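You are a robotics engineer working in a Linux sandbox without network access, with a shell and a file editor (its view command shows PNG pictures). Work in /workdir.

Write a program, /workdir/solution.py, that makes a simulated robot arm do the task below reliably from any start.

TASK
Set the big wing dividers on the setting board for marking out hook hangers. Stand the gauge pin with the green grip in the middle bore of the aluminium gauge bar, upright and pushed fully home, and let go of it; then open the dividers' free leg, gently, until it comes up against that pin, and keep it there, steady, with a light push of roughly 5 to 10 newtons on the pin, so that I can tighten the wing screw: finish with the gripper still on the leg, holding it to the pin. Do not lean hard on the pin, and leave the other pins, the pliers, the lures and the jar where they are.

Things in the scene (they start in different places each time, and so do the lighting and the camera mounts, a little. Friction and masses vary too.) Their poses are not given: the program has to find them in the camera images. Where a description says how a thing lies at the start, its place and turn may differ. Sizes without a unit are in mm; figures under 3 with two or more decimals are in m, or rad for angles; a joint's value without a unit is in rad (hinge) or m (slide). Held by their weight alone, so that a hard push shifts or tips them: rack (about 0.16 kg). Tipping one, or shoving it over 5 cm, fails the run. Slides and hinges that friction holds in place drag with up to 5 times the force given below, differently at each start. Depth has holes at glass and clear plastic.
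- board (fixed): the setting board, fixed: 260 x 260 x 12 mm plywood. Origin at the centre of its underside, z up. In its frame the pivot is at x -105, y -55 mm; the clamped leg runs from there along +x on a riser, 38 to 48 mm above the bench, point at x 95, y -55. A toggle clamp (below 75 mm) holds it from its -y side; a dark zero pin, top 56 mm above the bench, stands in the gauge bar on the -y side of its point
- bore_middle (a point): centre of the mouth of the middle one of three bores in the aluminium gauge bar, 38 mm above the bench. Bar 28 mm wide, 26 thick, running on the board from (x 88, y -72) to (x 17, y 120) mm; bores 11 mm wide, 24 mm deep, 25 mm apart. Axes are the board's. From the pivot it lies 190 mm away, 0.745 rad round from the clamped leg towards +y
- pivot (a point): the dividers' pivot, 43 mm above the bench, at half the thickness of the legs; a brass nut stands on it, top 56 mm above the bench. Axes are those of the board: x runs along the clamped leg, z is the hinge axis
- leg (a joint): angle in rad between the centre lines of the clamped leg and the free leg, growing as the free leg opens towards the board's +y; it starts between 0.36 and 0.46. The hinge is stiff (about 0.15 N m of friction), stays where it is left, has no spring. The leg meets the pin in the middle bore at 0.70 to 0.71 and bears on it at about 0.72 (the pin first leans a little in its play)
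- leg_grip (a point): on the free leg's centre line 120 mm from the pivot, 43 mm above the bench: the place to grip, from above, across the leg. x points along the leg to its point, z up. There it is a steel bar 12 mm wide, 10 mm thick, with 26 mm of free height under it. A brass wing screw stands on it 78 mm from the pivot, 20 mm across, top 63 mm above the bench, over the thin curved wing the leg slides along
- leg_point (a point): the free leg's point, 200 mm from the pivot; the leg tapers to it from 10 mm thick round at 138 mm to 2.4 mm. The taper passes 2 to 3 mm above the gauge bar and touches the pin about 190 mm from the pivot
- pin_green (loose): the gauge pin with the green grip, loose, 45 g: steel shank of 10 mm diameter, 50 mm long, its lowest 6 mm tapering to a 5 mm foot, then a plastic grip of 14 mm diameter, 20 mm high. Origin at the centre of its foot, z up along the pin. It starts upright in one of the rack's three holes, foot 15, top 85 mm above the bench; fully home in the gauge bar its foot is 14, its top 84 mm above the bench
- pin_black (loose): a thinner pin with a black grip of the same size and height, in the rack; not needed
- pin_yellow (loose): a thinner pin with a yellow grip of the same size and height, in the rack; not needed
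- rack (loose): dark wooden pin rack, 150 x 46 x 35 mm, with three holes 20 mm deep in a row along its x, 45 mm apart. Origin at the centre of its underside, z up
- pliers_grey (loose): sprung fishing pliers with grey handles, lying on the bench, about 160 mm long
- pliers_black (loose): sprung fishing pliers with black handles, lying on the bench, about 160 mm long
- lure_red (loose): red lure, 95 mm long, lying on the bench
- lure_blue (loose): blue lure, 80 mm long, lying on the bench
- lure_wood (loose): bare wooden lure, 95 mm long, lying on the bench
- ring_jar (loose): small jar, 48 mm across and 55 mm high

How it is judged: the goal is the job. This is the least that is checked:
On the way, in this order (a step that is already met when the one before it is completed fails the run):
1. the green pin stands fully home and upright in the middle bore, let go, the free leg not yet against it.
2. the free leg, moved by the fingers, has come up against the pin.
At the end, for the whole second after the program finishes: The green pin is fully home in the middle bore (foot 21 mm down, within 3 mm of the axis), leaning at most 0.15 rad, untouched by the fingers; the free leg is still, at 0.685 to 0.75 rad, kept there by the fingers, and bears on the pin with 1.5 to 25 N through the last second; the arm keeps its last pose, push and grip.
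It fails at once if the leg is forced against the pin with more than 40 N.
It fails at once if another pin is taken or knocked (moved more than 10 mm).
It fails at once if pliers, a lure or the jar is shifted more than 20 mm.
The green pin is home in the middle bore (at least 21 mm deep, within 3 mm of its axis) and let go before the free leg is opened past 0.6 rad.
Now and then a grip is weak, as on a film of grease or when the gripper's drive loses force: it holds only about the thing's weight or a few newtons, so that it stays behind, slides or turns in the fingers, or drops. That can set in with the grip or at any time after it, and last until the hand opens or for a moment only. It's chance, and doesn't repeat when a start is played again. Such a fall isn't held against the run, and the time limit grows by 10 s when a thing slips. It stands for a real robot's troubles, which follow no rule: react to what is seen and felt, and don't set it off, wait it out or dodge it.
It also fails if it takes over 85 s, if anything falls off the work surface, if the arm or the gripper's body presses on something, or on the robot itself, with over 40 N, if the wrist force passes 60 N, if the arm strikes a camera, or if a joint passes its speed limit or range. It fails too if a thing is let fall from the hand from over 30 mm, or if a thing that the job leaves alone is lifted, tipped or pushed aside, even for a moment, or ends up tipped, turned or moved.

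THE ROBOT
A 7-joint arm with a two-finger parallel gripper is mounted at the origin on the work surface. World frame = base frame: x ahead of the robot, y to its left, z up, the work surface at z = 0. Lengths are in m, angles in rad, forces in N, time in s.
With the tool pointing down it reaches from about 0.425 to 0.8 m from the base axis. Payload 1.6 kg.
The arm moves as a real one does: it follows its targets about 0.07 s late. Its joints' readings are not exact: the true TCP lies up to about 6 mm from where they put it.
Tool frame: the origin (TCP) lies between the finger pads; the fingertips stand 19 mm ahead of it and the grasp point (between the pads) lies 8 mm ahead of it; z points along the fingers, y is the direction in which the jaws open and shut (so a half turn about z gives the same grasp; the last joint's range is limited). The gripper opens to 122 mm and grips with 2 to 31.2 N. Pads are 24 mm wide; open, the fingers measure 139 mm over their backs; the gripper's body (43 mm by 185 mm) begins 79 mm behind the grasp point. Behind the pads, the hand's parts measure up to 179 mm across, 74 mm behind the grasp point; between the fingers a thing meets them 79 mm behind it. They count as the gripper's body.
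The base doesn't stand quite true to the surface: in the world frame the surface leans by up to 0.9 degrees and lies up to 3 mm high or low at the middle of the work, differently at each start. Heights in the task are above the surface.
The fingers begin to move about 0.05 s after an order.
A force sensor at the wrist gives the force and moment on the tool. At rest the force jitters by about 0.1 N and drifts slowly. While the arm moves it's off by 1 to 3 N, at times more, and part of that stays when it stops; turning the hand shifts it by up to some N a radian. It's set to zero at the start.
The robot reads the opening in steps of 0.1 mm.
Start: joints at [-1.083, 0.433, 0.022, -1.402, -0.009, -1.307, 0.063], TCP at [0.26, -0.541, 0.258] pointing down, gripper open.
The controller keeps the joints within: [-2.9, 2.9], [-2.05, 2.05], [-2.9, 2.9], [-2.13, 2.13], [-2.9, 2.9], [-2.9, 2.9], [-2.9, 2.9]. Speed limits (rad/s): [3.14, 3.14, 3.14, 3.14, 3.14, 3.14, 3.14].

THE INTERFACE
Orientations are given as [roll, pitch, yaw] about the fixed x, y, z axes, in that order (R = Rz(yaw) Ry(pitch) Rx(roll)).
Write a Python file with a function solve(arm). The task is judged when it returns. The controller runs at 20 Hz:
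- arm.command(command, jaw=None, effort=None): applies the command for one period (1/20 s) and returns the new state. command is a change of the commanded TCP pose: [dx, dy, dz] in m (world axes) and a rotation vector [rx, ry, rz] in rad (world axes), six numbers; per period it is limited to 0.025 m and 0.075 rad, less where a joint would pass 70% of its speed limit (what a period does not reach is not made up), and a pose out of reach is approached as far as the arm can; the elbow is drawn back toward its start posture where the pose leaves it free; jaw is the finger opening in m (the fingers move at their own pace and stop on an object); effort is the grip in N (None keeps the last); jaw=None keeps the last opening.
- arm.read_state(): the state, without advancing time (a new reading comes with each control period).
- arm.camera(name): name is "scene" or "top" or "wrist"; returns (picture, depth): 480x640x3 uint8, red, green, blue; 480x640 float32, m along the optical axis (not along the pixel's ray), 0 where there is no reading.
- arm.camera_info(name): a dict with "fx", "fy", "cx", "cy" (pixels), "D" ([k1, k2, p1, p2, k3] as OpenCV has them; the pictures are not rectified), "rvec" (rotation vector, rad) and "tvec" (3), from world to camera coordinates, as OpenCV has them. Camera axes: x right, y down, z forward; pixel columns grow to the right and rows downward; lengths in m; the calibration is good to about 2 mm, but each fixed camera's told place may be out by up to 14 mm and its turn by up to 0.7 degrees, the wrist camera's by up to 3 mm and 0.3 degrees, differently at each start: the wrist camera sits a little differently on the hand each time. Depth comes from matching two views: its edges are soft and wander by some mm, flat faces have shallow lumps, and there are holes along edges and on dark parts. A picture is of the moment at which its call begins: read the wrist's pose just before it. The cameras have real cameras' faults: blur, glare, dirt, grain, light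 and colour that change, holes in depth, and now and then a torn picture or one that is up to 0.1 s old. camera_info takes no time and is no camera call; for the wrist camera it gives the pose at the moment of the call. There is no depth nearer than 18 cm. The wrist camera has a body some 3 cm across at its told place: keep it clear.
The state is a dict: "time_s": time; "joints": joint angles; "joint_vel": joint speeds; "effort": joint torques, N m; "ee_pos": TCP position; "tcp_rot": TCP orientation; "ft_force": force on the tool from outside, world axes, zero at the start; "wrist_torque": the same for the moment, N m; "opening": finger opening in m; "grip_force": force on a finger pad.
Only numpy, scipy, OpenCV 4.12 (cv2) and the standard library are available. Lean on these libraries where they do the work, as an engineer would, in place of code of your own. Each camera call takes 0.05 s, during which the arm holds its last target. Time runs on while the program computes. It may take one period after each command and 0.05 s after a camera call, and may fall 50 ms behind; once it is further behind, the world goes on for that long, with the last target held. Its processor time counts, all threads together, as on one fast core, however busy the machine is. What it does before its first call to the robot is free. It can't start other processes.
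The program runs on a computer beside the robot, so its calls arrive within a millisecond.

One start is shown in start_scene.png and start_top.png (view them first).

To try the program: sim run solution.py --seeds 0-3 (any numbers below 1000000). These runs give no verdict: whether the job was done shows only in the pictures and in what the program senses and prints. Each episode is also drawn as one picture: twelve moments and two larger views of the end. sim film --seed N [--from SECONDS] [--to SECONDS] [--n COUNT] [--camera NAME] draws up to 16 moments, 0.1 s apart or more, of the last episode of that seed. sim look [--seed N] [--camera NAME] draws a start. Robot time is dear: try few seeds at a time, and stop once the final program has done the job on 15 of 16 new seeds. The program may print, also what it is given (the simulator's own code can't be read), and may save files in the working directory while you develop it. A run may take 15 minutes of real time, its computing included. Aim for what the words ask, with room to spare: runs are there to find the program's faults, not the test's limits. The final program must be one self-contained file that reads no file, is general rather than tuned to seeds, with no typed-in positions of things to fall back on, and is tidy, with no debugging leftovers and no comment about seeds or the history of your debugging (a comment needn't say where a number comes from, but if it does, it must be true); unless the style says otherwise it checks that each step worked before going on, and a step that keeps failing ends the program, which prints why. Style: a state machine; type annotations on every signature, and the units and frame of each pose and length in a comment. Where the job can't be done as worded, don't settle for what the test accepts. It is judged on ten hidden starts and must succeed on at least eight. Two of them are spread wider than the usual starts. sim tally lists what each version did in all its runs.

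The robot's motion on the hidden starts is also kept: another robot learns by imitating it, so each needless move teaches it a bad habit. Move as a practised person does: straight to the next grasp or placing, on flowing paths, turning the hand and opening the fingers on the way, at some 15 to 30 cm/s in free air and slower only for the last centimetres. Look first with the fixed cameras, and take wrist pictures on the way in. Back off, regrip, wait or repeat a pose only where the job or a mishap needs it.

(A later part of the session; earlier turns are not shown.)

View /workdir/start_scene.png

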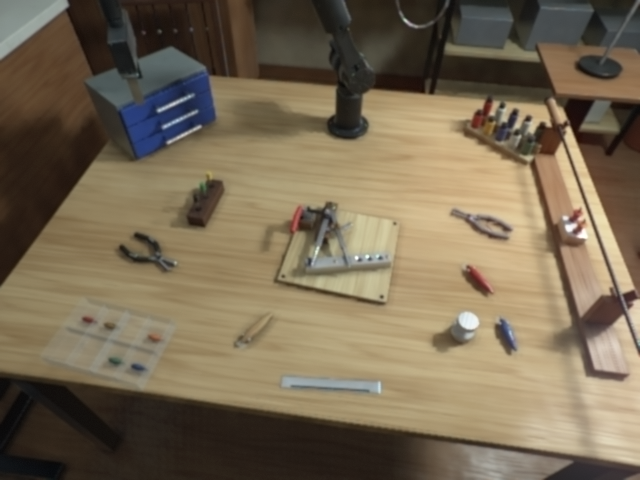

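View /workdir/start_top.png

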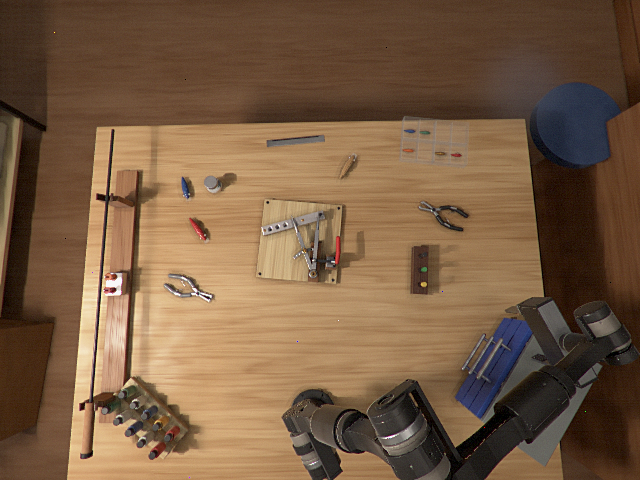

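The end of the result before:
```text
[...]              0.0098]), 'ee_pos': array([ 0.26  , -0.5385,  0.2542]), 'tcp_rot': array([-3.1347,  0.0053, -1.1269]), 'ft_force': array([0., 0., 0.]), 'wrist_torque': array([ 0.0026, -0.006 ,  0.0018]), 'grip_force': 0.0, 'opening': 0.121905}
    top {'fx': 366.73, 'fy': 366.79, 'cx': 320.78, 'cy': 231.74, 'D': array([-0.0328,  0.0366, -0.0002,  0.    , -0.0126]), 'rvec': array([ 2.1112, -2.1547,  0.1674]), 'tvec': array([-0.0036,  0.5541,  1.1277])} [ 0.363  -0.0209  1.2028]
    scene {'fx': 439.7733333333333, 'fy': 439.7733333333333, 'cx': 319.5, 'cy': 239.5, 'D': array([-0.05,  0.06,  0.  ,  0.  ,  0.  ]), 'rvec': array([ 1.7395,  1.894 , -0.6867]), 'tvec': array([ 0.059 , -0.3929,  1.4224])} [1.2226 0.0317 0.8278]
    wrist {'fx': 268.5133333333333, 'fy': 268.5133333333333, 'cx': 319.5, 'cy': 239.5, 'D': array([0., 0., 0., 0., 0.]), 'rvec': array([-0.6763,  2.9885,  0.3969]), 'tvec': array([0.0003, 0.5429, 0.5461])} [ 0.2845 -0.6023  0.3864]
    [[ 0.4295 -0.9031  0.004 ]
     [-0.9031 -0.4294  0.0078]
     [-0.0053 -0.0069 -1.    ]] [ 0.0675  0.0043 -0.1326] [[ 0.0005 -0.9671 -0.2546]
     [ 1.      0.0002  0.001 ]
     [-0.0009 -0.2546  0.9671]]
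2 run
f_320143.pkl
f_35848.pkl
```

```bash
cd /workdir; cat > v0.py <<'E'
import numpy as np, pickle, cv2, glob
from scipy.spatial.transform import Rotation as R
rows=[]
for f in sorted(glob.glob('d/f_*')):
    o=pickle.load(open(f,'rb')); row=[]
    for n in ['top','scene']:
        i,im,d=o[n]
        K=np.array([[i['fx'],0,i['cx']],[0,i['fy'],i['cy']],[0,0,1]])
        uv=np.stack(np.meshgrid(np.arange(640.),np.arange(480.)),-1)
        xy=cv2.undistortPoints(uv.reshape(-1,1,2),K,i['D']).reshape(480,640,2)
        P=np.dstack([xy*d[...,None],d]); Rc=R.from_rotvec(i['rvec']).as_matrix()
        W=(P-i['tvec'])@Rc
        m=(d>0)&(abs(W[...,2])<.03)&(W[...,0]>.3)&(W[...,0]<.85)&(abs(W[...,1])<.5)
        for t in [.02,.008,.004,.004]:
            A=np.c_[W[m][:,:2],np.ones(m.sum())]; c=np.linalg.lstsq(A,W[m][:,2],rcond=None)[0]
            h=W[...,2]-W[...,0]*c[0]-W[...,1]*c[1]-c[2]; m&=abs(h)<t
        print(n,c,h[m].std())
        v=cv2.applyColorMap(np.clip((h+.01)/.09*255,0,255).astype('u1'),cv2.COLORMAP_TURBO); v[d==0]=0
        sl=np.s_[150:310,210:450] if n=='top' else np.s_[180:340,160:400]
        row.append(np.hstack([cv2.resize(x[sl],None,fx=4,fy=4,interpolation=cv2.INTER_NEAREST) for x in (im[...,::-1],v)]))
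    rows+=row
cv2.imwrite('pics/m.png',np.vstack(rows[:3]))
E
python3 v0.py
```

View /workdir/pics/m.png

```text
top [-0.00189667  0.01106607  0.01116106] 0.0020481880343920923
scene [-0.00819552  0.01667632  0.01664717] 0.0019433850226873715
top [-0.01454357  0.01053766  0.0034886 ] 0.002083936486600686
scene [-0.01126225  0.00680567 -0.00309431] 0.0018908368846874907
```

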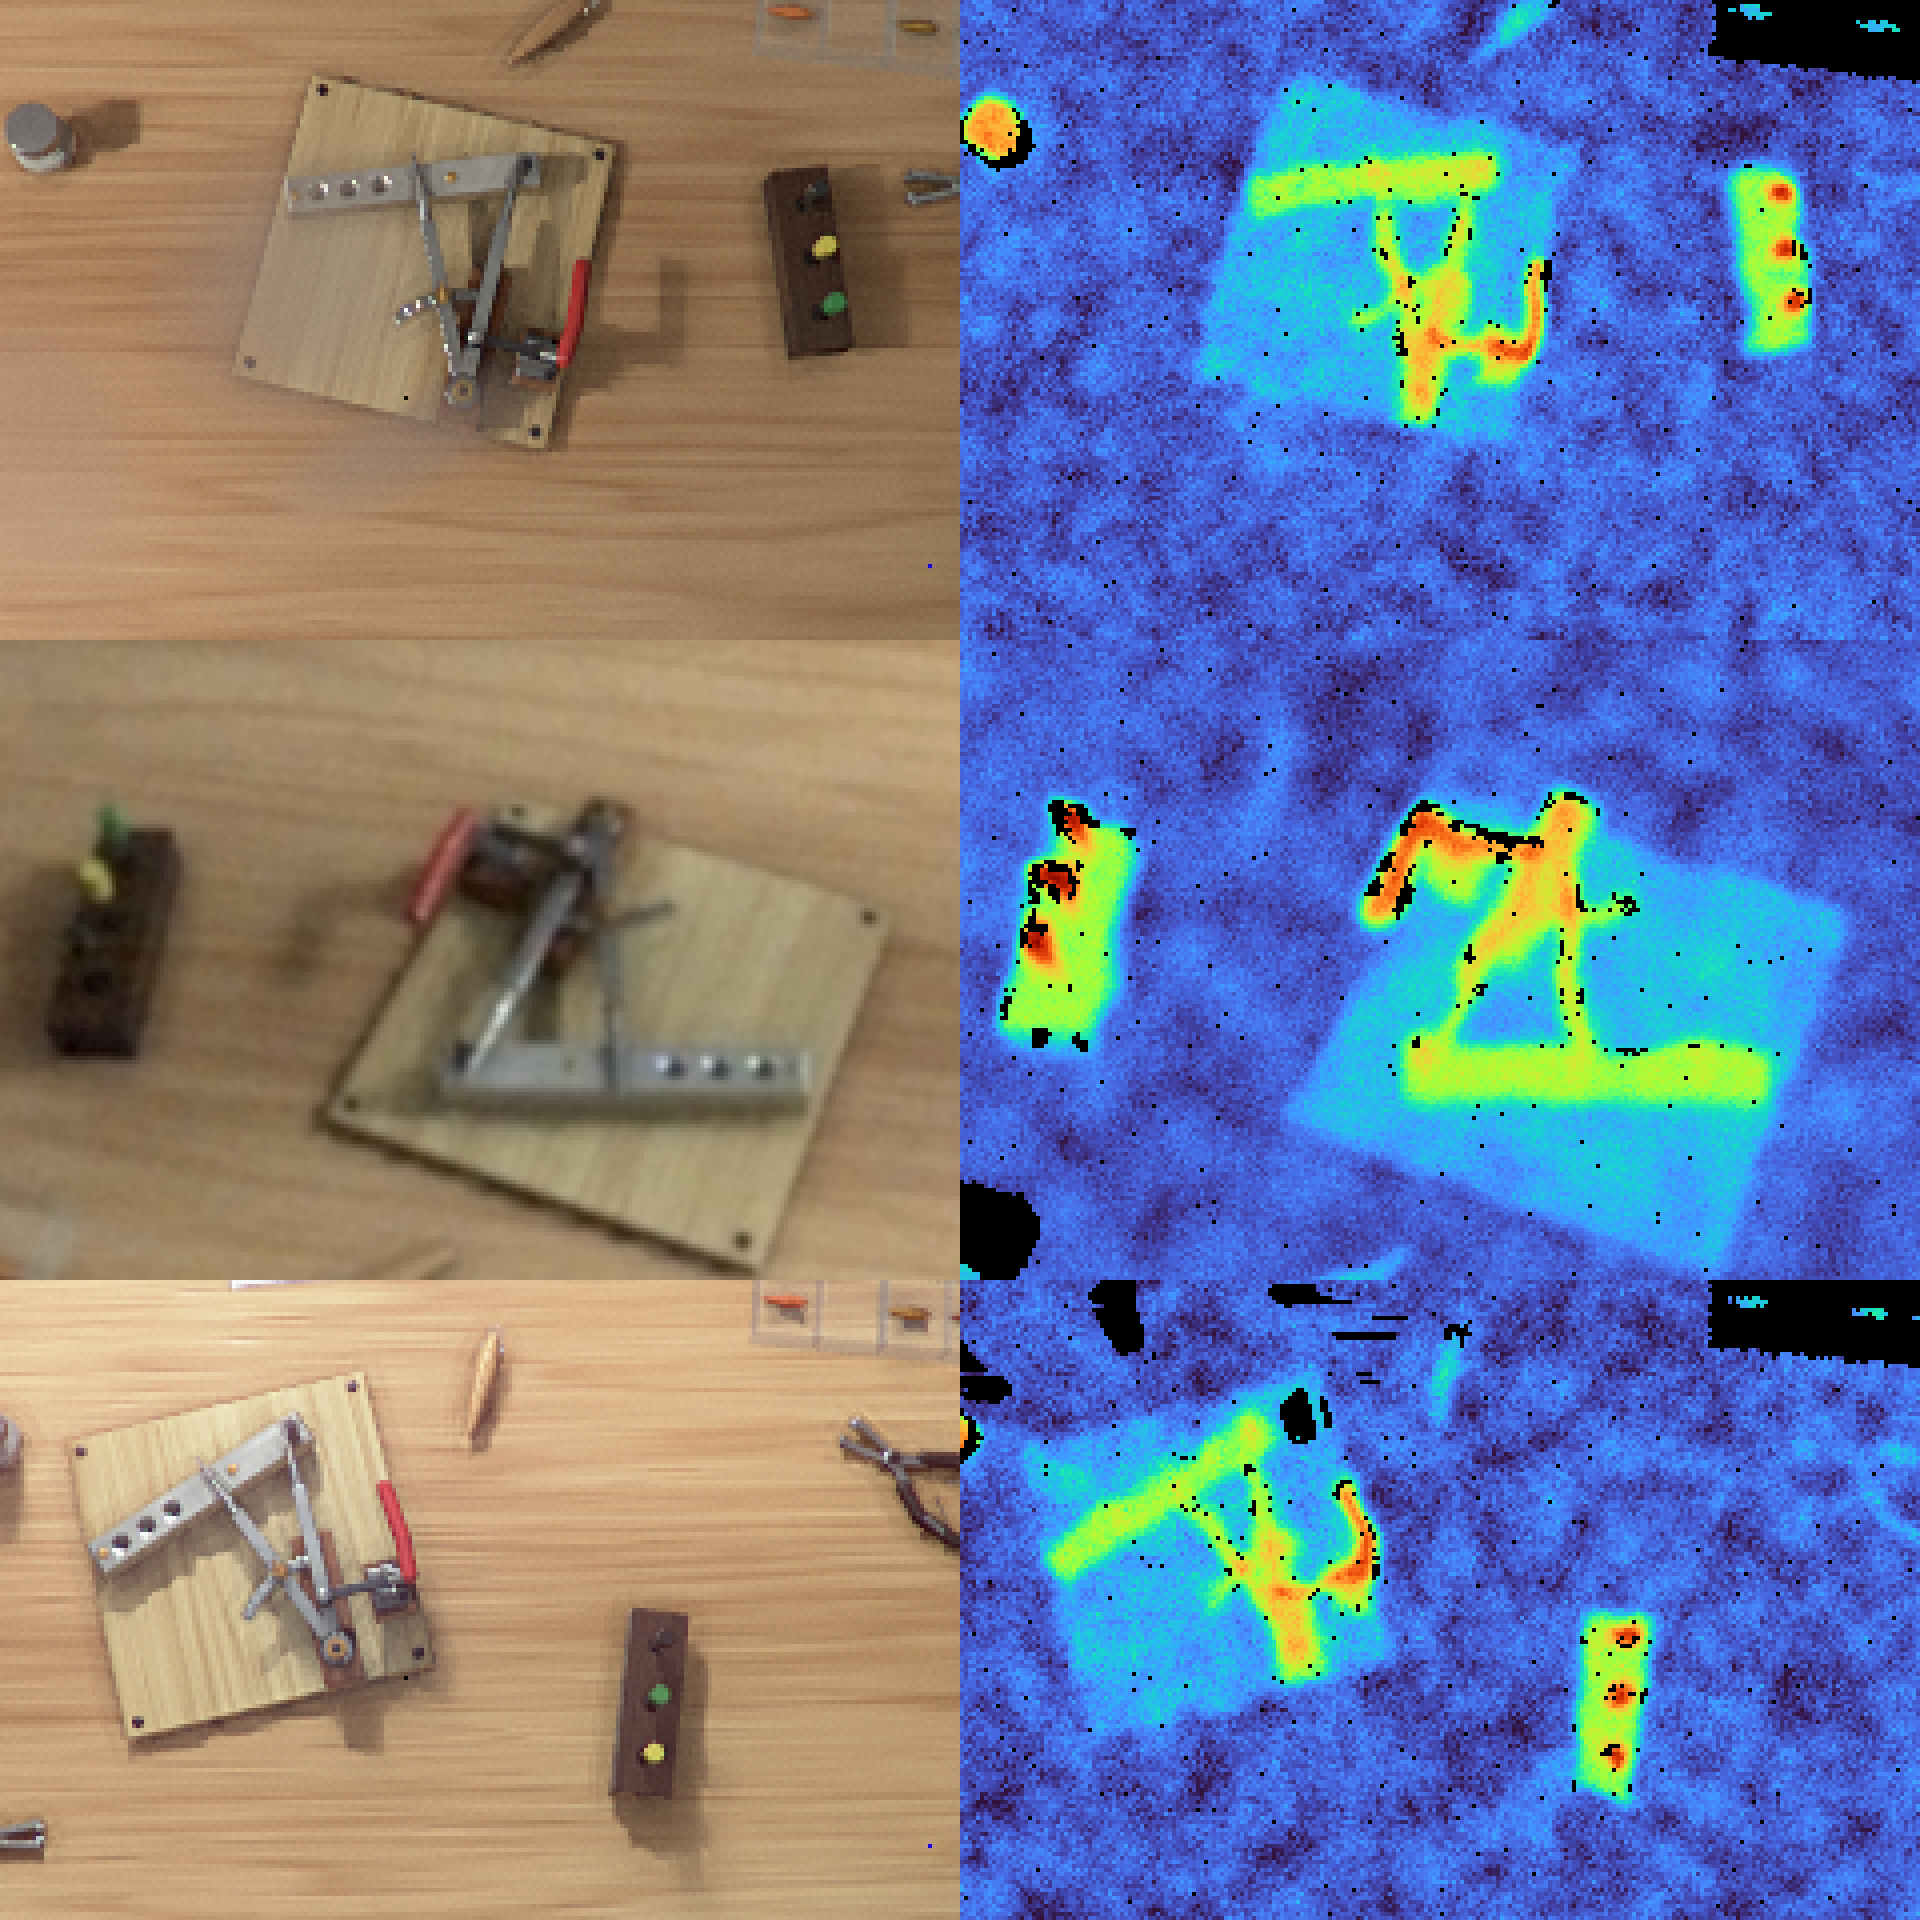

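```bash
cd /workdir; cat > base.py <<'E'
from __future__ import annotations
from dataclasses import dataclass
import cv2
import numpy as np
from scipy import ndimage, optimize
from scipy.spatial.transform import Rotation
Array = np.ndarray
PIVOT = np.array([-0.105, -0.055])
BAR_ENDS = np.array([[0.088, -0.072], [0.017, 0.120]])
def heading(a): return np.array([np.cos(a), np.sin(a)])
def rot2(a): return np.array([[np.cos(a), -np.sin(a)], [np.sin(a), np.cos(a)]])
BORE = PIVOT + 0.190 * heading(0.745)
class View:
    def __init__(self, info, rgb, depth):
        self.rgb, self.depth = rgb, depth
        self.K = np.array([[info["fx"], 0, info["cx"]], [0, info["fy"], info["cy"]], [0, 0, 1.0]])
        self.D = np.asarray(info["D"], float)
        self.R = Rotation.from_rotvec(info["rvec"]).as_matrix()
        self.eye = -self.R.T @ np.asarray(info["tvec"], float)
    def rays(self, px):
        xy = cv2.undistortPoints(np.asarray(px, float).reshape(-1, 1, 2), self.K, self.D).reshape(-1, 2)
        return np.c_[xy, np.ones(len(xy))] @ self.R
    def cloud(self, step=1):
        v, u = np.nonzero(self.depth[::step, ::step] > 0); v*=step; u*=step
        return self.eye + self.rays(np.c_[u, v]) * self.depth[v, u, None]
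    def on_level(self, px, bench, h):
        r = self.rays(px); n=np.array([-bench[0],-bench[1],1])
        return self.eye + r*((bench[2]+h-self.eye@n)/(r@n))[:,None]
    def project(self, P):
        c=(P.reshape(-1,3)-self.eye)@self.R.T
        return cv2.projectPoints(c,np.zeros(3),np.zeros(3),self.K,self.D)[0].reshape(-1,2)
def fit_bench(P):
    r=np.hypot(P[:,0],P[:,1])
    P=P[(r>.3)&(r<.9)&(P[:,0]>.2)&(abs(P[:,2])<.05)]
    A=np.c_[P[:,:2],np.ones(len(P))]; c=np.array([0,0,np.median(P[:,2])])
    for t in (.02,.008,.005,.004):
        m=abs(P[:,2]-A@c)<t; c=np.linalg.lstsq(A[m],P[m,2],rcond=None)[0]
    return c
def relief(xy, leg, soft):
    def box(a,b,w):
        a=np.asarray(a);b=np.asarray(b);L=np.linalg.norm(b-a);u=(b-a)/L;d=xy-(a+b)/2
        s=np.maximum(abs(d@u)-L/2,abs(d@[-u[1],u[0]])-w/2)
        return np.clip(.5-s/soft,0,1)
    parts=[(BAR_ENDS[0],BAR_ENDS[1],.028,.026),(PIVOT-[.015,0],PIVOT+[.115,0],.028,.028),(PIVOT,PIVOT+[.17,0],.011,.036),(PIVOT,PIVOT+.17*heading(leg),.011,.036)]
    return .012*box([-.13,0],[.13,0],.26)+np.max([h*box(a,b,w) for a,b,w,h in parts],0)
def find_board(P,bench):
    h=P[:,2]-P[:,:2]@bench[:2]-bench[2]
    cell=.006; o=np.array([.15,-.65]); shape=(145,217)
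    ij=np.floor((P[:,:2]-o)/cell).astype(int)
    m=(ij>=0).all(1)&(ij<shape).all(1)&(h>-.02)&(h<.1)
    k=np.ravel_multi_index(ij[m].T,shape)
    H=(np.bincount(k,np.clip(h[m],0,.045),shape[0]*shape[1])/np.maximum(np.bincount(k,None,shape[0]*shape[1]),1)).reshape(shape).astype('f4')
    n=27; g=np.stack(np.meshgrid(*[np.arange(-n,n+1)*cell]*2,indexing='ij'),-1)
    best=(-1,)
    for yaw in np.arange(-np.pi,np.pi,.1):
        T=relief(g@rot2(yaw),.41,.012).astype('f4')
        _,s,_,(j,i)=cv2.minMaxLoc(cv2.matchTemplate(H,T,cv2.TM_CCOEFF_NORMED))
        if s>best[0]: best=(s,*(o+(np.array([i,j])+n+.5)*cell),yaw)
    m=(np.linalg.norm(P[:,:2]-best[1:3],axis=1)<.19)&(h>-.02)&(h<.1)
    Q,hq=P[m,:2],h[m]
    f=optimize.least_squares(lambda p:relief((Q-p[:2])@rot2(p[2]),p[3],.012)-hq,[*best[1:],.41],loss='cauchy',f_scale=.005,x_scale=[.01,.01,.1,.1],max_nfev=15)
    return best[0],f.x
def greenness(rgb):
    f=cv2.GaussianBlur(rgb.astype('f4'),(0,0),.7)
    return (f[...,1]-np.maximum(f[...,0],f[...,2]))/(f[...,1]+15)
def find_pin(v,bench):
    n,lab,st,cen=cv2.connectedComponentsWithStats((greenness(v.rgb)>.1).astype('u1'))
    out=[]
    for k in range(1,n):
        if st[k,4]<6: continue
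        y,x=np.nonzero((lab==k)&(v.depth>0))
        if len(y)<2: continue
        P=v.eye+v.rays(np.c_[x,y])*v.depth[y,x,None]; h=P[:,2]-P[:,:2]@bench[:2]-bench[2]
        out.append((st[k,4],np.median(h),v.on_level(cen[k],bench,.08)[0]))
    return out
E
cat > t0.py <<'E'
from base import *
import pickle,glob,time
np.set_printoptions(precision=4,suppress=True)
for f in sorted(glob.glob('d/f_*')):
    o=pickle.load(open(f,'rb'))
    for n in ['top','scene']:
        t=time.process_time();v=View(*o[n]);P=v.cloud();b=fit_bench(P[::7]);print(n,b,find_board(P,b),find_pin(v,b),time.process_time()-t)
E
python3 t0.py
cat base.py > p1.py; cat >> p1.py <<'E'
import pickle
np.set_printoptions(precision=4,suppress=True)
def solve(arm):
    s=arm.read_state(); i=arm.camera_info('top'); v=View(i,*arm.camera('top'))
    P=v.cloud();b=fit_bench(P[::7]);sc,B=find_board(P,b)
    pin=[c for c in find_pin(v,b) if c[1]>.045 and c[2][0]>.35][0][2]
    cp=s['ee_pos'].copy(); cR=Rotation.from_euler('xyz',s['tcp_rot']); log=[];pics=[]
    def go(p,yaw,T,jaw,wait=8):
        nonlocal cp,cR
        R1=Rotation.from_euler('xyz',[np.pi,0,yaw]); dr=(R1*cR.inv()).as_rotvec(); dp=np.array(p)-cp
        t=np.linspace(0,1,int(T*20)+1); u=np.r_[np.diff(t**3*(10-15*t+6*t*t)),np.zeros(wait)]
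        for d in u:
            cp=cp+dp*d
            st=arm.command(np.r_[dp*d,dr*d],jaw=jaw); log.append((cp.copy(),st))
        cR=R1
        st=arm.read_state(); pics.append((st,arm.camera_info('wrist'),*arm.camera('wrist')))
        print(cp,st['ee_pos']-cp,st['tcp_rot'],yaw,st['ft_force'],st['joints'])
    go([*pin[:2],.2],0,2,.05,0); go([*pin[:2],.125],0,.8,.05)
    bore=B[:2]+rot2(B[2])@BORE; a=B[2]+B[3]; grip=B[:2]+rot2(B[2])@PIVOT+.12*heading(a)
    go([*pin[:2],.16],0,.5,.014,0)
    go([*bore,.16],a,2,.014);go([*bore,.125],a,.6,.014,20);go([*grip,.125],a,.8,.034);go([*grip,.085],a,.6,.034)
    pickle.dump((log,pics,b,B,pin),open(f"d/p_{int(abs(i['tvec'][0])*1e7)}.pkl",'wb'))
E
sim run p1.py --seeds 0-2
```

```text
top [-0.002   0.0104  0.011 ] (0.8503581881523132, array([ 0.6325, -0.0255, -0.2656,  0.4553])) [(np.int32(12), np.float64(0.009612084175076906), array([ 0.8684, -0.3753,  0.0854])), (np.int32(31), np.float64(0.057236055038000264), array([ 0.576 , -0.3372,  0.0864]))] 0.815343304
scene [-0.0081  0.0167  0.0165] (0.8108254671096802, array([ 0.6124, -0.0247, -0.2485,  0.4378])) [(np.int32(61), np.float64(0.450302689344561), array([-0.55  , -1.0428,  0.0835])), (np.int32(11), np.float64(-0.04900583973704652), array([-0.8161,  0.8153,  0.1166])), (np.int32(40), np.float64(0.01549673151729057), array([ 0.1111, -0.0265,  0.0951])), (np.int32(10), np.float64(0.06677457466569305), array([0.0949, 0.5522, 0.1049])), (np.int32(26), np.float64(0.06727544974055256), array([ 0.5669, -0.3363,  0.0863])), (np.int32(117), np.float64(-0.7190627005573849), array([ 1.0569, -0.4935,  0.0797]))] 0.8629276209999999
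top [-0.0152  0.0102  0.0037] (0.8383646607398987, array([0.6113, 0.1493, 0.2411, 0.3567])) [(np.int32(18), np.float64(0.06422081440832679), array([ 0.4784, -0.1795,  0.0746])), (np.int32(52), np.float64(0.043592995352062194), array([0.0816, 0.5486, 0.088 ])), (np.int32(85), np.float64(0.07622091241467839), array([0.0412, 0.5915, 0.0891]))] 0.6460740089999999
scene [-0.011   0.0059 -0.0034] (0.8539371490478516, array([0.6244, 0.1326, 0.2245, 0.4094])) [(np.int32(266), np.float64(0.05946856353205754), array([0.1019, 0.5496, 0.0788])), (np.int32(97), np.float64(0.05851401509798185), array([ 0.4987, -0.1942,  0.07  ])), (np.int32(64), np.float64(0.01379130207107129), array([ 0.9309, -0.3579,  0.0643]))] 0.8923841600000002
seed 0: ran (11.8 s, 0.2 s of it while the program computed)
  peaks (forces smoothed over 0.04 s; joint_speed as a share of its limit): {'wrist_N': 2.47, 'joint_speed': 0.18}
  printed:
    [ 0.576  -0.3372  0.2   ] [-0.0035 -0.003   0.01  ] [ 3.1366 -0.0166 -0.0018] 0 [-0.7538 -0.4006  1.8149] [-0.6533  0.5554  0.2715 -1.3262 -0.1466 -1.2624 -0.3768]
    [ 0.576  -0.3372  0.125 ] [-0.0047 -0.0037  0.0092] [ 3.1376 -0.0148 -0.0042] 0 [-0.7632 -0.2754  1.4961] [-0.5974  0.6215  0.1744 -1.41   -0.1101 -1.1047 -0.4027]
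    [ 0.576  -0.3372  0.16  ] [-0.0036 -0.0045  0.0065] [ 3.138  -0.0146 -0.0046] 0 [-0.6523 -0.5712  2.2953] [-0.5856  0.5988  0.1566 -1.3624 -0.0921 -1.1728 -0.4167]
    [0.6853 0.0366 0.16  ] [-0.0041 -0.0048  0.0097] [ 3.1368 -0.0159  0.184 ] 0.18974759301203187 [-1.0609 -0.5168  1.553 ] [ 0.0055  0.6257  0.1548 -1.3073 -0.1013 -1.1998 -0.0173]
    [0.6853 0.0366 0.125 ] [-0.0052 -0.0043  0.0086] [ 3.1371 -0.0137  0.1854] 0.18974759301203187 [-1.0709 -0.6165  1.6131] [ 0.0367  0.6599  0.1025 -1.3433 -0.0735 -1.1281 -0.0369]
    [ 0.6346 -0.0284  0.125 ] [-0.0036 -0.0032  0.0096] [ 3.1371 -0.0166  0.1908] 0.18974759301203187 [-1.1396 -0.9458  2.0108] [-0.0342  0.5727  0.0567 -1.499  -0.0371 -1.0538 -0.1594]
    [ 0.6346 -0.0284  0.085 ] [-0.0044 -0.0042  0.0095] [ 3.137  -0.0158  0.1845] 0.18974759301203187 [-0.9251 -0.4199  1.5966] [-0.0254  0.616   0.0409 -1.5376 -0.0307 -0.9721 -0.1595]
seed 1: ran (11.77 s, 0.17 s of it while the program computed)
  peaks (forces smoothed over 0.04 s; joint_speed as a share of its limit): {'wrist_N': 1.74, 'joint_speed': 0.18}
  printed:
    [ 0.4784 -0.1795  0.2   ] [-0.0018 -0.0003  0.0033] [ 3.1339 -0.0021  0.0087] 0 [ 0.4514  0.4015 -0.3971] [-0.4952  0.2702  0.2538 -1.7817 -0.0832 -1.0954 -0.2211]
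    [ 0.4784 -0.1795  0.125 ] [-0.0011 -0.0019  0.0029] [ 3.135  -0.0036  0.0044] 0 [0.0957 0.5099 0.1971] [-0.4023  0.3676  0.1372 -1.8583 -0.0688 -0.9148 -0.2368]
    [ 0.4784 -0.1795  0.16  ] [ 0.0002 -0.0024  0.0014] [ 3.1349 -0.0045  0.0041] 0 [-0.1558  0.6867  0.0564] [-0.3817  0.3328  0.1095 -1.8105 -0.0487 -0.9944 -0.2559]
    [0.6273 0.2292 0.16  ] [-0.     -0.0049  0.0034] [ 3.1337 -0.0027  0.5985] 0.5978482471567986 [-0.1361  0.8005 -0.1782] [ 0.2566  0.5993  0.2285 -1.3723 -0.1466 -1.1821 -0.0968]
    [0.6273 0.2292 0.125 ] [-0.0004 -0.0024  0.0031] [ 3.1348 -0.0047  0.6019] 0.5978482471567986 [-0.0961  0.7538  0.2018] [ 0.3144  0.638   0.1388 -1.3975 -0.0988 -1.1069 -0.1319]
    [0.6216 0.1383 0.125 ] [-0.0005 -0.0017  0.0031] [ 3.1354 -0.0047  0.6033] 0.5978482471567986 [0.1    0.474  0.0072] [ 0.2168  0.5885  0.0833 -1.4883 -0.058  -1.0608 -0.2891]
    [0.6216 0.1383 0.085 ] [-0.0009 -0.0017  0.0031] [ 3.1349 -0.0044  0.6032] 0.5978482471567986 [-0.0432  0.831   0.052 ] [ 0.2324  0.6332  0.0596 -1.5238 -0.0484 -0.9797 -0.296 ]
seed 2: ran (11.7 s, 0.1 s of it while the program computed)
  peaks (forces smoothed over 0.04 s; joint_speed as a share of its limit): {'wrist_N': 1.6, 'joint_speed': 0.26}
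  printed:
    [ 0.5204 -0.2989  0.2   ] [-0.0039 -0.0038  0.0035] [ 3.1349 -0.0061 -0.0004] 0 [ 0.0163 -0.0039 -0.2216] [-0.646   0.435   0.2483 -1.5384 -0.1164 -1.174  -0.3754]
    [ 0.5204 -0.2989  0.125 ] [-0.0049 -0.0042  0.003 ] [ 3.1358 -0.0051 -0.0026] 0 [0.2657 0.1133 0.1573] [-0.5772  0.5139  0.1479 -1.6175 -0.0893 -1.0097 -0.3985]
    [ 0.5204 -0.2989  0.16  ] [-0.0038 -0.0049  0.0008] [ 3.136  -0.0052 -0.0028] 0 [0.6882 0.4675 0.8049] [-0.5631  0.4854  0.1276 -1.572  -0.0705 -1.0814 -0.4145]
    [0.5817 0.2055 0.16  ] [-0.0039 -0.0052  0.0033] [ 3.135  -0.0066  0.2302] 0.23420285746784825 [ 0.0185  0.0924 -0.0441] [ 0.273   0.5008  0.1747 -1.5398 -0.1022 -1.1044  0.242 ]
    [0.5817 0.2055 0.125 ] [-0.0045 -0.0048  0.0031] [ 3.135  -0.0056  0.2315] 0.23420285746784825 [0.1656 0.2526 0.136 ] [ 0.3276  0.5436  0.096  -1.567  -0.0666 -1.0296  0.2124]
    [0.5379 0.1317 0.125 ] [-0.0039 -0.0035  0.0033] [ 3.1353 -0.0076  0.234 ] 0.23420285746784825 [ 0.4746 -0.0551 -0.0124] [ 0.2764  0.4449  0.031  -1.7372 -0.0246 -0.9528  0.0845]
    [0.5379 0.1317 0.085 ] [-0.0047 -0.0049  0.0031] [ 3.1351 -0.0055  0.2315] 0.23420285746784825 [ 0.132   0.205  -0.0298] [ 0.2897  0.4976  0.0104 -1.7741 -0.0156 -0.8649  0.0775]
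seed 0 drawn, picture: /workdir/pics/film_5_0.png
seed 1 drawn, picture: /workdir/pics/film_5_1.png
seed 2 drawn, picture: /workdir/pics/film_5_2.png
3 run
```

```bash
cd /workdir; cat > v1.py <<'E'
from base import *
import pickle,glob
np.set_printoptions(precision=4,suppress=True,linewidth=150)
rows=[]
for f in sorted(glob.glob('d/p_*')):
    log,pics,b,B,pin=pickle.load(open(f,'rb'))
    rows.append(np.vstack([pics[k][2][...,::-1] for k in (1,3,4,6)]))
cv2.imwrite('pics/m.png',np.hstack(rows))
log,pics,b,B,pin=pickle.load(open(sorted(glob.glob('d/p_*'))[0],'rb'))
for c,s in log[:6]+log[36:68]+log[105:145]: print(round(s['time_s'],2),c*1000,(s['ee_pos']-c)*1000,s['ft_force'].round(2),s['opening'])
E
python3 v1.py
```

View /workdir/pics/m.png

```text
0.3 [ 263.8551 -536.5747  247.7803] [ 0.0158 -0.0856  0.2118] [-0.18 -0.07  0.38] 0.121905
0.35 [ 264.1697 -536.3738  247.7321] [-0.2029 -0.7628  1.8184] [-0.04  0.69  2.84] 0.11772
0.4 [ 264.9814 -535.8552  247.6079] [-1.1499 -1.3393  1.598 ] [-0.63 -0.32  2.36] 0.109755
0.45 [ 266.4802 -534.8977  247.3784] [-2.7691 -1.9613  0.7192] [ 0.11 -0.04  0.54] 0.10071000000000001
0.5 [ 268.819  -533.4037  247.0204] [-5.1818 -4.0106  2.481 ] [-0.3  -0.27  2.42] 0.091125
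0.55 [ 272.1152 -531.298   246.5158] [-8.2787 -5.7782  3.208 ] [-0.46 -0.08  1.02] 0.081405
2.1 [ 574.7909 -337.9419  200.1796] [-5.0652 -2.4137 10.973 ] [-0.89 -0.32  2.04] 0.04995
2.15 [ 575.6026 -337.4234  200.0553] [-3.8988 -1.9542 10.4827] [-0.92  0.18  1.13] 0.04995
2.2 [ 575.9171 -337.2224  200.0072] [-3.3904 -2.221  10.212 ] [-1.04 -0.43  1.57] 0.04995
2.25 [ 575.9641 -337.1924  200.    ] [-3.5055 -2.9673  9.997 ] [-0.75 -0.4   1.81] 0.04995
2.35 [ 575.9641 -337.1924  199.8336] [-4.6385 -4.494   9.9721] [-0.77 -0.37  1.37] 0.04995
2.4 [ 575.9641 -337.1924  198.7961] [-5.0717 -5.1236 10.8857] [-0.83 -0.49  1.39] 0.04995
2.45 [ 575.9641 -337.1924  196.3423] [-5.2697 -5.6091 12.7304] [-1.32  0.11  1.56] 0.04995
2.5 [ 575.9641 -337.1924  192.2363] [-4.3501 -6.4796 15.7036] [-1.34 -0.48  1.6 ] 0.04995
2.55 [ 575.9641 -337.1924  186.4995] [-2.8235 -7.3159 19.2935] [-0.85 -0.66  2.46] 0.04995
2.6 [ 575.9641 -337.1924  179.3594] [-1.9459 -7.3468 21.7396] [-1.01 -1.36  2.46] 0.04995
2.65 [ 575.9641 -337.1924  171.1979] [-2.1888 -6.5059 22.4968] [-0.36 -0.64  2.3 ] 0.04995
2.7 [ 575.9641 -337.1924  162.5   ] [-2.6925 -5.3671 22.4573] [-1.24  0.54  0.78] 0.04995
2.75 [ 575.9641 -337.1924  153.8021] [-2.2243 -4.6454 22.3059] [-0.06  0.51  0.44] 0.04995
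2.8 [ 575.9641 -337.1924  145.6406] [-1.9527 -4.0105 21.6655] [ 0.04 -0.3   0.42] 0.04995
2.85 [ 575.9641 -337.1924  138.5005] [-2.0351 -3.885  20.2799] [-0.41 -1.28  2.11] 0.04995
2.9 [ 575.9641 -337.1924  132.7637] [-2.3294 -4.0057 18.2983] [-0.46 -1.1   1.7 ] 0.04995
2.95 [ 575.9641 -337.1924  128.6577] [-2.6393 -4.0476 15.9853] [-0.33 -0.39  1.65] 0.04995
3.0 [ 575.9641 -337.1924  126.2039] [-2.9722 -3.9778 13.5681] [-1.43 -1.6   1.5 ] 0.04995
3.05 [ 575.9641 -337.1924  125.1664] [-3.2405 -3.9574 11.516 ] [-0.95 -0.9   1.69] 0.04995
3.1 [ 575.9641 -337.1924  125.    ] [-3.3656 -4.0434 10.2343] [-0.56 -0.03  1.41] 0.04995
3.15 [ 575.9641 -337.1924  125.    ] [-3.3876 -4.201   9.988 ] [-0.73 -0.49  1.27] 0.04995
3.2 [ 575.9641 -337.1924  125.    ] [-3.435  -4.2873 10.144 ] [-0.85 -0.69  1.72] 0.04995
3.25 [ 575.9641 -337.1924  125.    ] [-3.68   -4.1834 10.0347] [-0.76 -0.6   1.78] 0.04995
3.3 [ 575.9641 -337.1924  125.    ] [-3.9193 -4.0595  9.9378] [-0.8  -0.53  1.47] 0.04995
3.35 [ 575.9641 -337.1924  125.    ] [-4.0285 -4.0411 10.0104] [-0.82 -0.63  1.91] 0.04995
3.4 [ 575.9641 -337.1924  125.    ] [-4.2829 -3.901   9.7095] [-1.02 -0.66  1.84] 0.04995
3.45 [ 575.9641 -337.1924  125.    ] [-4.5064 -3.741   9.3833] [-0.96 -0.46  1.68] 0.04995
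3.5 [ 575.9641 -337.1924  125.    ] [-4.739  -3.6795  9.2016] [-0.76 -0.28  1.5 ] 0.04995
3.6 [ 575.9641 -337.1924  125.2996] [-4.9675 -3.4606  8.5253] [-0.98 -0.31  1.4 ] 0.04995
3.65 [ 575.9641 -337.1924  127.0272] [-5.1272 -3.4136  6.8132] [-1.03 -0.44  1.43] 0.045765
3.7 [ 575.9641 -337.1924  130.7078] [-5.5443 -3.1702  3.4503] [-1.06 -0.56  1.4 ] 0.037935
3.75 [ 575.9641 -337.1924  136.1104] [-5.7635 -3.015  -0.5915] [-0.97 -0.35  0.92] 0.028755
5.7 [678.9764  14.9285 160.    ] [-9.3819 -6.4121 15.8735] [-1.05 -0.63  2.57] 0.01404
5.75 [680.8801  21.4358 160.    ] [-8.4203 -5.2071 15.5539] [-0.56 -0.92  2.34] 0.01404
5.8 [682.3998  26.6306 160.    ] [-7.6341 -4.5841 14.6977] [-0.25 -0.56  1.99] 0.01404
5.85 [683.5544  30.5774 160.    ] [-6.921  -4.0948 13.6619] [-0.66 -0.86  1.39] 0.01404
5.9 [684.3737  33.3778 160.    ] [-6.2044 -3.2132 12.6753] [-0.77 -1.53  2.24] 0.01404
5.95 [684.8987  35.1725 160.    ] [-5.5524 -2.0952 11.8291] [-0.03 -0.3   2.  ] 0.01404
6.0 [685.183   36.1444 160.    ] [-4.992  -1.5705 11.19  ] [-0.4   0.16  1.96] 0.01404
6.05 [685.2932  36.521  160.    ] [-4.5746 -2.0493 10.6581] [-0.9  -0.4   1.68] 0.01404
6.1 [685.3097  36.5773 160.    ] [-4.3007 -3.0029 10.3135] [-0.74 -0.16  1.76] 0.01404
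6.15 [685.3097  36.5773 160.    ] [-4.2234 -4.1248 10.0784] [-1.14 -0.55  1.79] 0.01404
6.2 [685.3097  36.5773 160.    ] [-4.1418 -4.9152  9.9252] [-0.96 -0.7   1.75] 0.01404
6.25 [685.3097  36.5773 160.    ] [-4.1219 -5.2733  9.7825] [-1.09 -0.73  1.62] 0.01404
6.3 [685.3097  36.5773 160.    ] [-4.0952 -5.3445  9.7121] [-1.04 -0.71  1.56] 0.01404
6.35 [685.3097  36.5773 160.    ] [-4.0684 -5.1982  9.6947] [-0.96 -0.54  1.72] 0.01404
6.4 [685.3097  36.5773 160.    ] [-4.0814 -5.0819  9.6412] [-0.96 -0.59  1.45] 0.01404
6.45 [685.3097  36.5773 160.    ] [-4.0709 -4.9634  9.6546] [-0.95 -0.48  1.54] 0.01404
6.5 [685.3097  36.5773 160.    ] [-4.087  -4.8242  9.6531] [-1.06 -0.52  1.55] 0.01404
6.6 [685.3097  36.5773 159.8219] [-4.1063 -4.4894  9.8444] [-0.98 -0.58  1.62] 0.01404
6.65 [685.3097  36.5773 158.7577] [-4.1546 -4.504  10.8027] [-0.91 -0.61  1.65] 0.01404
6.7 [685.3097  36.5773 156.377 ] [-3.7957 -4.4236 12.6976] [-0.55 -0.62  2.14] 0.01404
6.75 [685.3097  36.5773 152.6543] [-2.6569 -4.3056 15.3753] [-1.08 -0.77  1.99] 0.01404
6.8 [685.3097  36.5773 147.8683] [-1.082  -4.1571 18.1183] [-1.01 -0.93  2.13] 0.01404
6.85 [685.3097  36.5773 142.5   ] [-0.2177 -4.0204 19.4517] [ 0.21 -0.81  3.17] 0.01404
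6.9 [685.3097  36.5773 137.1317] [-0.7552 -3.9653 18.9961] [-1.36 -0.61  3.27] 0.01404
6.95 [685.3097  36.5773 132.3457] [-2.1326 -3.9661 17.4663] [-1.09 -0.54  2.03] 0.01404
7.0 [685.3097  36.5773 128.623 ] [-3.3576 -4.0124 15.4428] [-1.1  -0.52  1.54] 0.01404
7.05 [685.3097  36.5773 126.2423] [-3.456  -4.0578 13.3503] [-0.69 -1.09  1.74] 0.01404
7.1 [685.3097  36.5773 125.1781] [-3.8374 -4.0668 11.3548] [-0.86 -0.32  1.72] 0.01404
7.15 [685.3097  36.5773 125.    ] [-3.9035 -4.0874  9.9784] [-0.76 -0.21  1.77] 0.01404
7.2 [685.3097  36.5773 125.    ] [-3.8584 -4.0935  9.6494] [-1.01 -0.46  1.53] 0.01404
7.25 [685.3097  36.5773 125.    ] [-3.6845 -4.1648  9.8711] [-0.9  -0.42  1.53] 0.01404
7.3 [685.3097  36.5773 125.    ] [-3.8031 -4.2011  9.8441] [-0.87 -0.55  1.63] 0.01404
7.35 [685.3097  36.5773 125.    ] [-3.984  -4.2153  9.7001] [-0.75 -0.5   1.67] 0.01404
7.4 [685.3097  36.5773 125.    ] [-4.0194 -4.2005  9.8375] [-0.91 -0.55  1.89] 0.01404
7.45 [685.3097  36.5773 125.    ] [-4.0865 -4.1995  9.8904] [-0.85 -0.45  1.75] 0.01404
7.5 [685.3097  36.5773 125.    ] [-4.2772 -4.2226  9.7437] [-0.91 -0.63  1.59] 0.01404
7.55 [685.3097  36.5773 125.    ] [-4.3106 -4.2535  9.7174] [-0.62 -0.52  1.73] 0.01404
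7.6 [685.3097  36.5773 125.    ] [-4.4957 -4.1867  9.5447] [-0.93 -0.52  1.5 ] 0.01404
7.65 [685.3097  36.5773 125.    ] [-4.5632 -4.227   9.3569] [-0.87 -0.64  1.59] 0.01404
7.7 [685.3097  36.5773 125.    ] [-4.716  -4.2328  9.2321] [-0.88 -0.47  1.54] 0.01404
```

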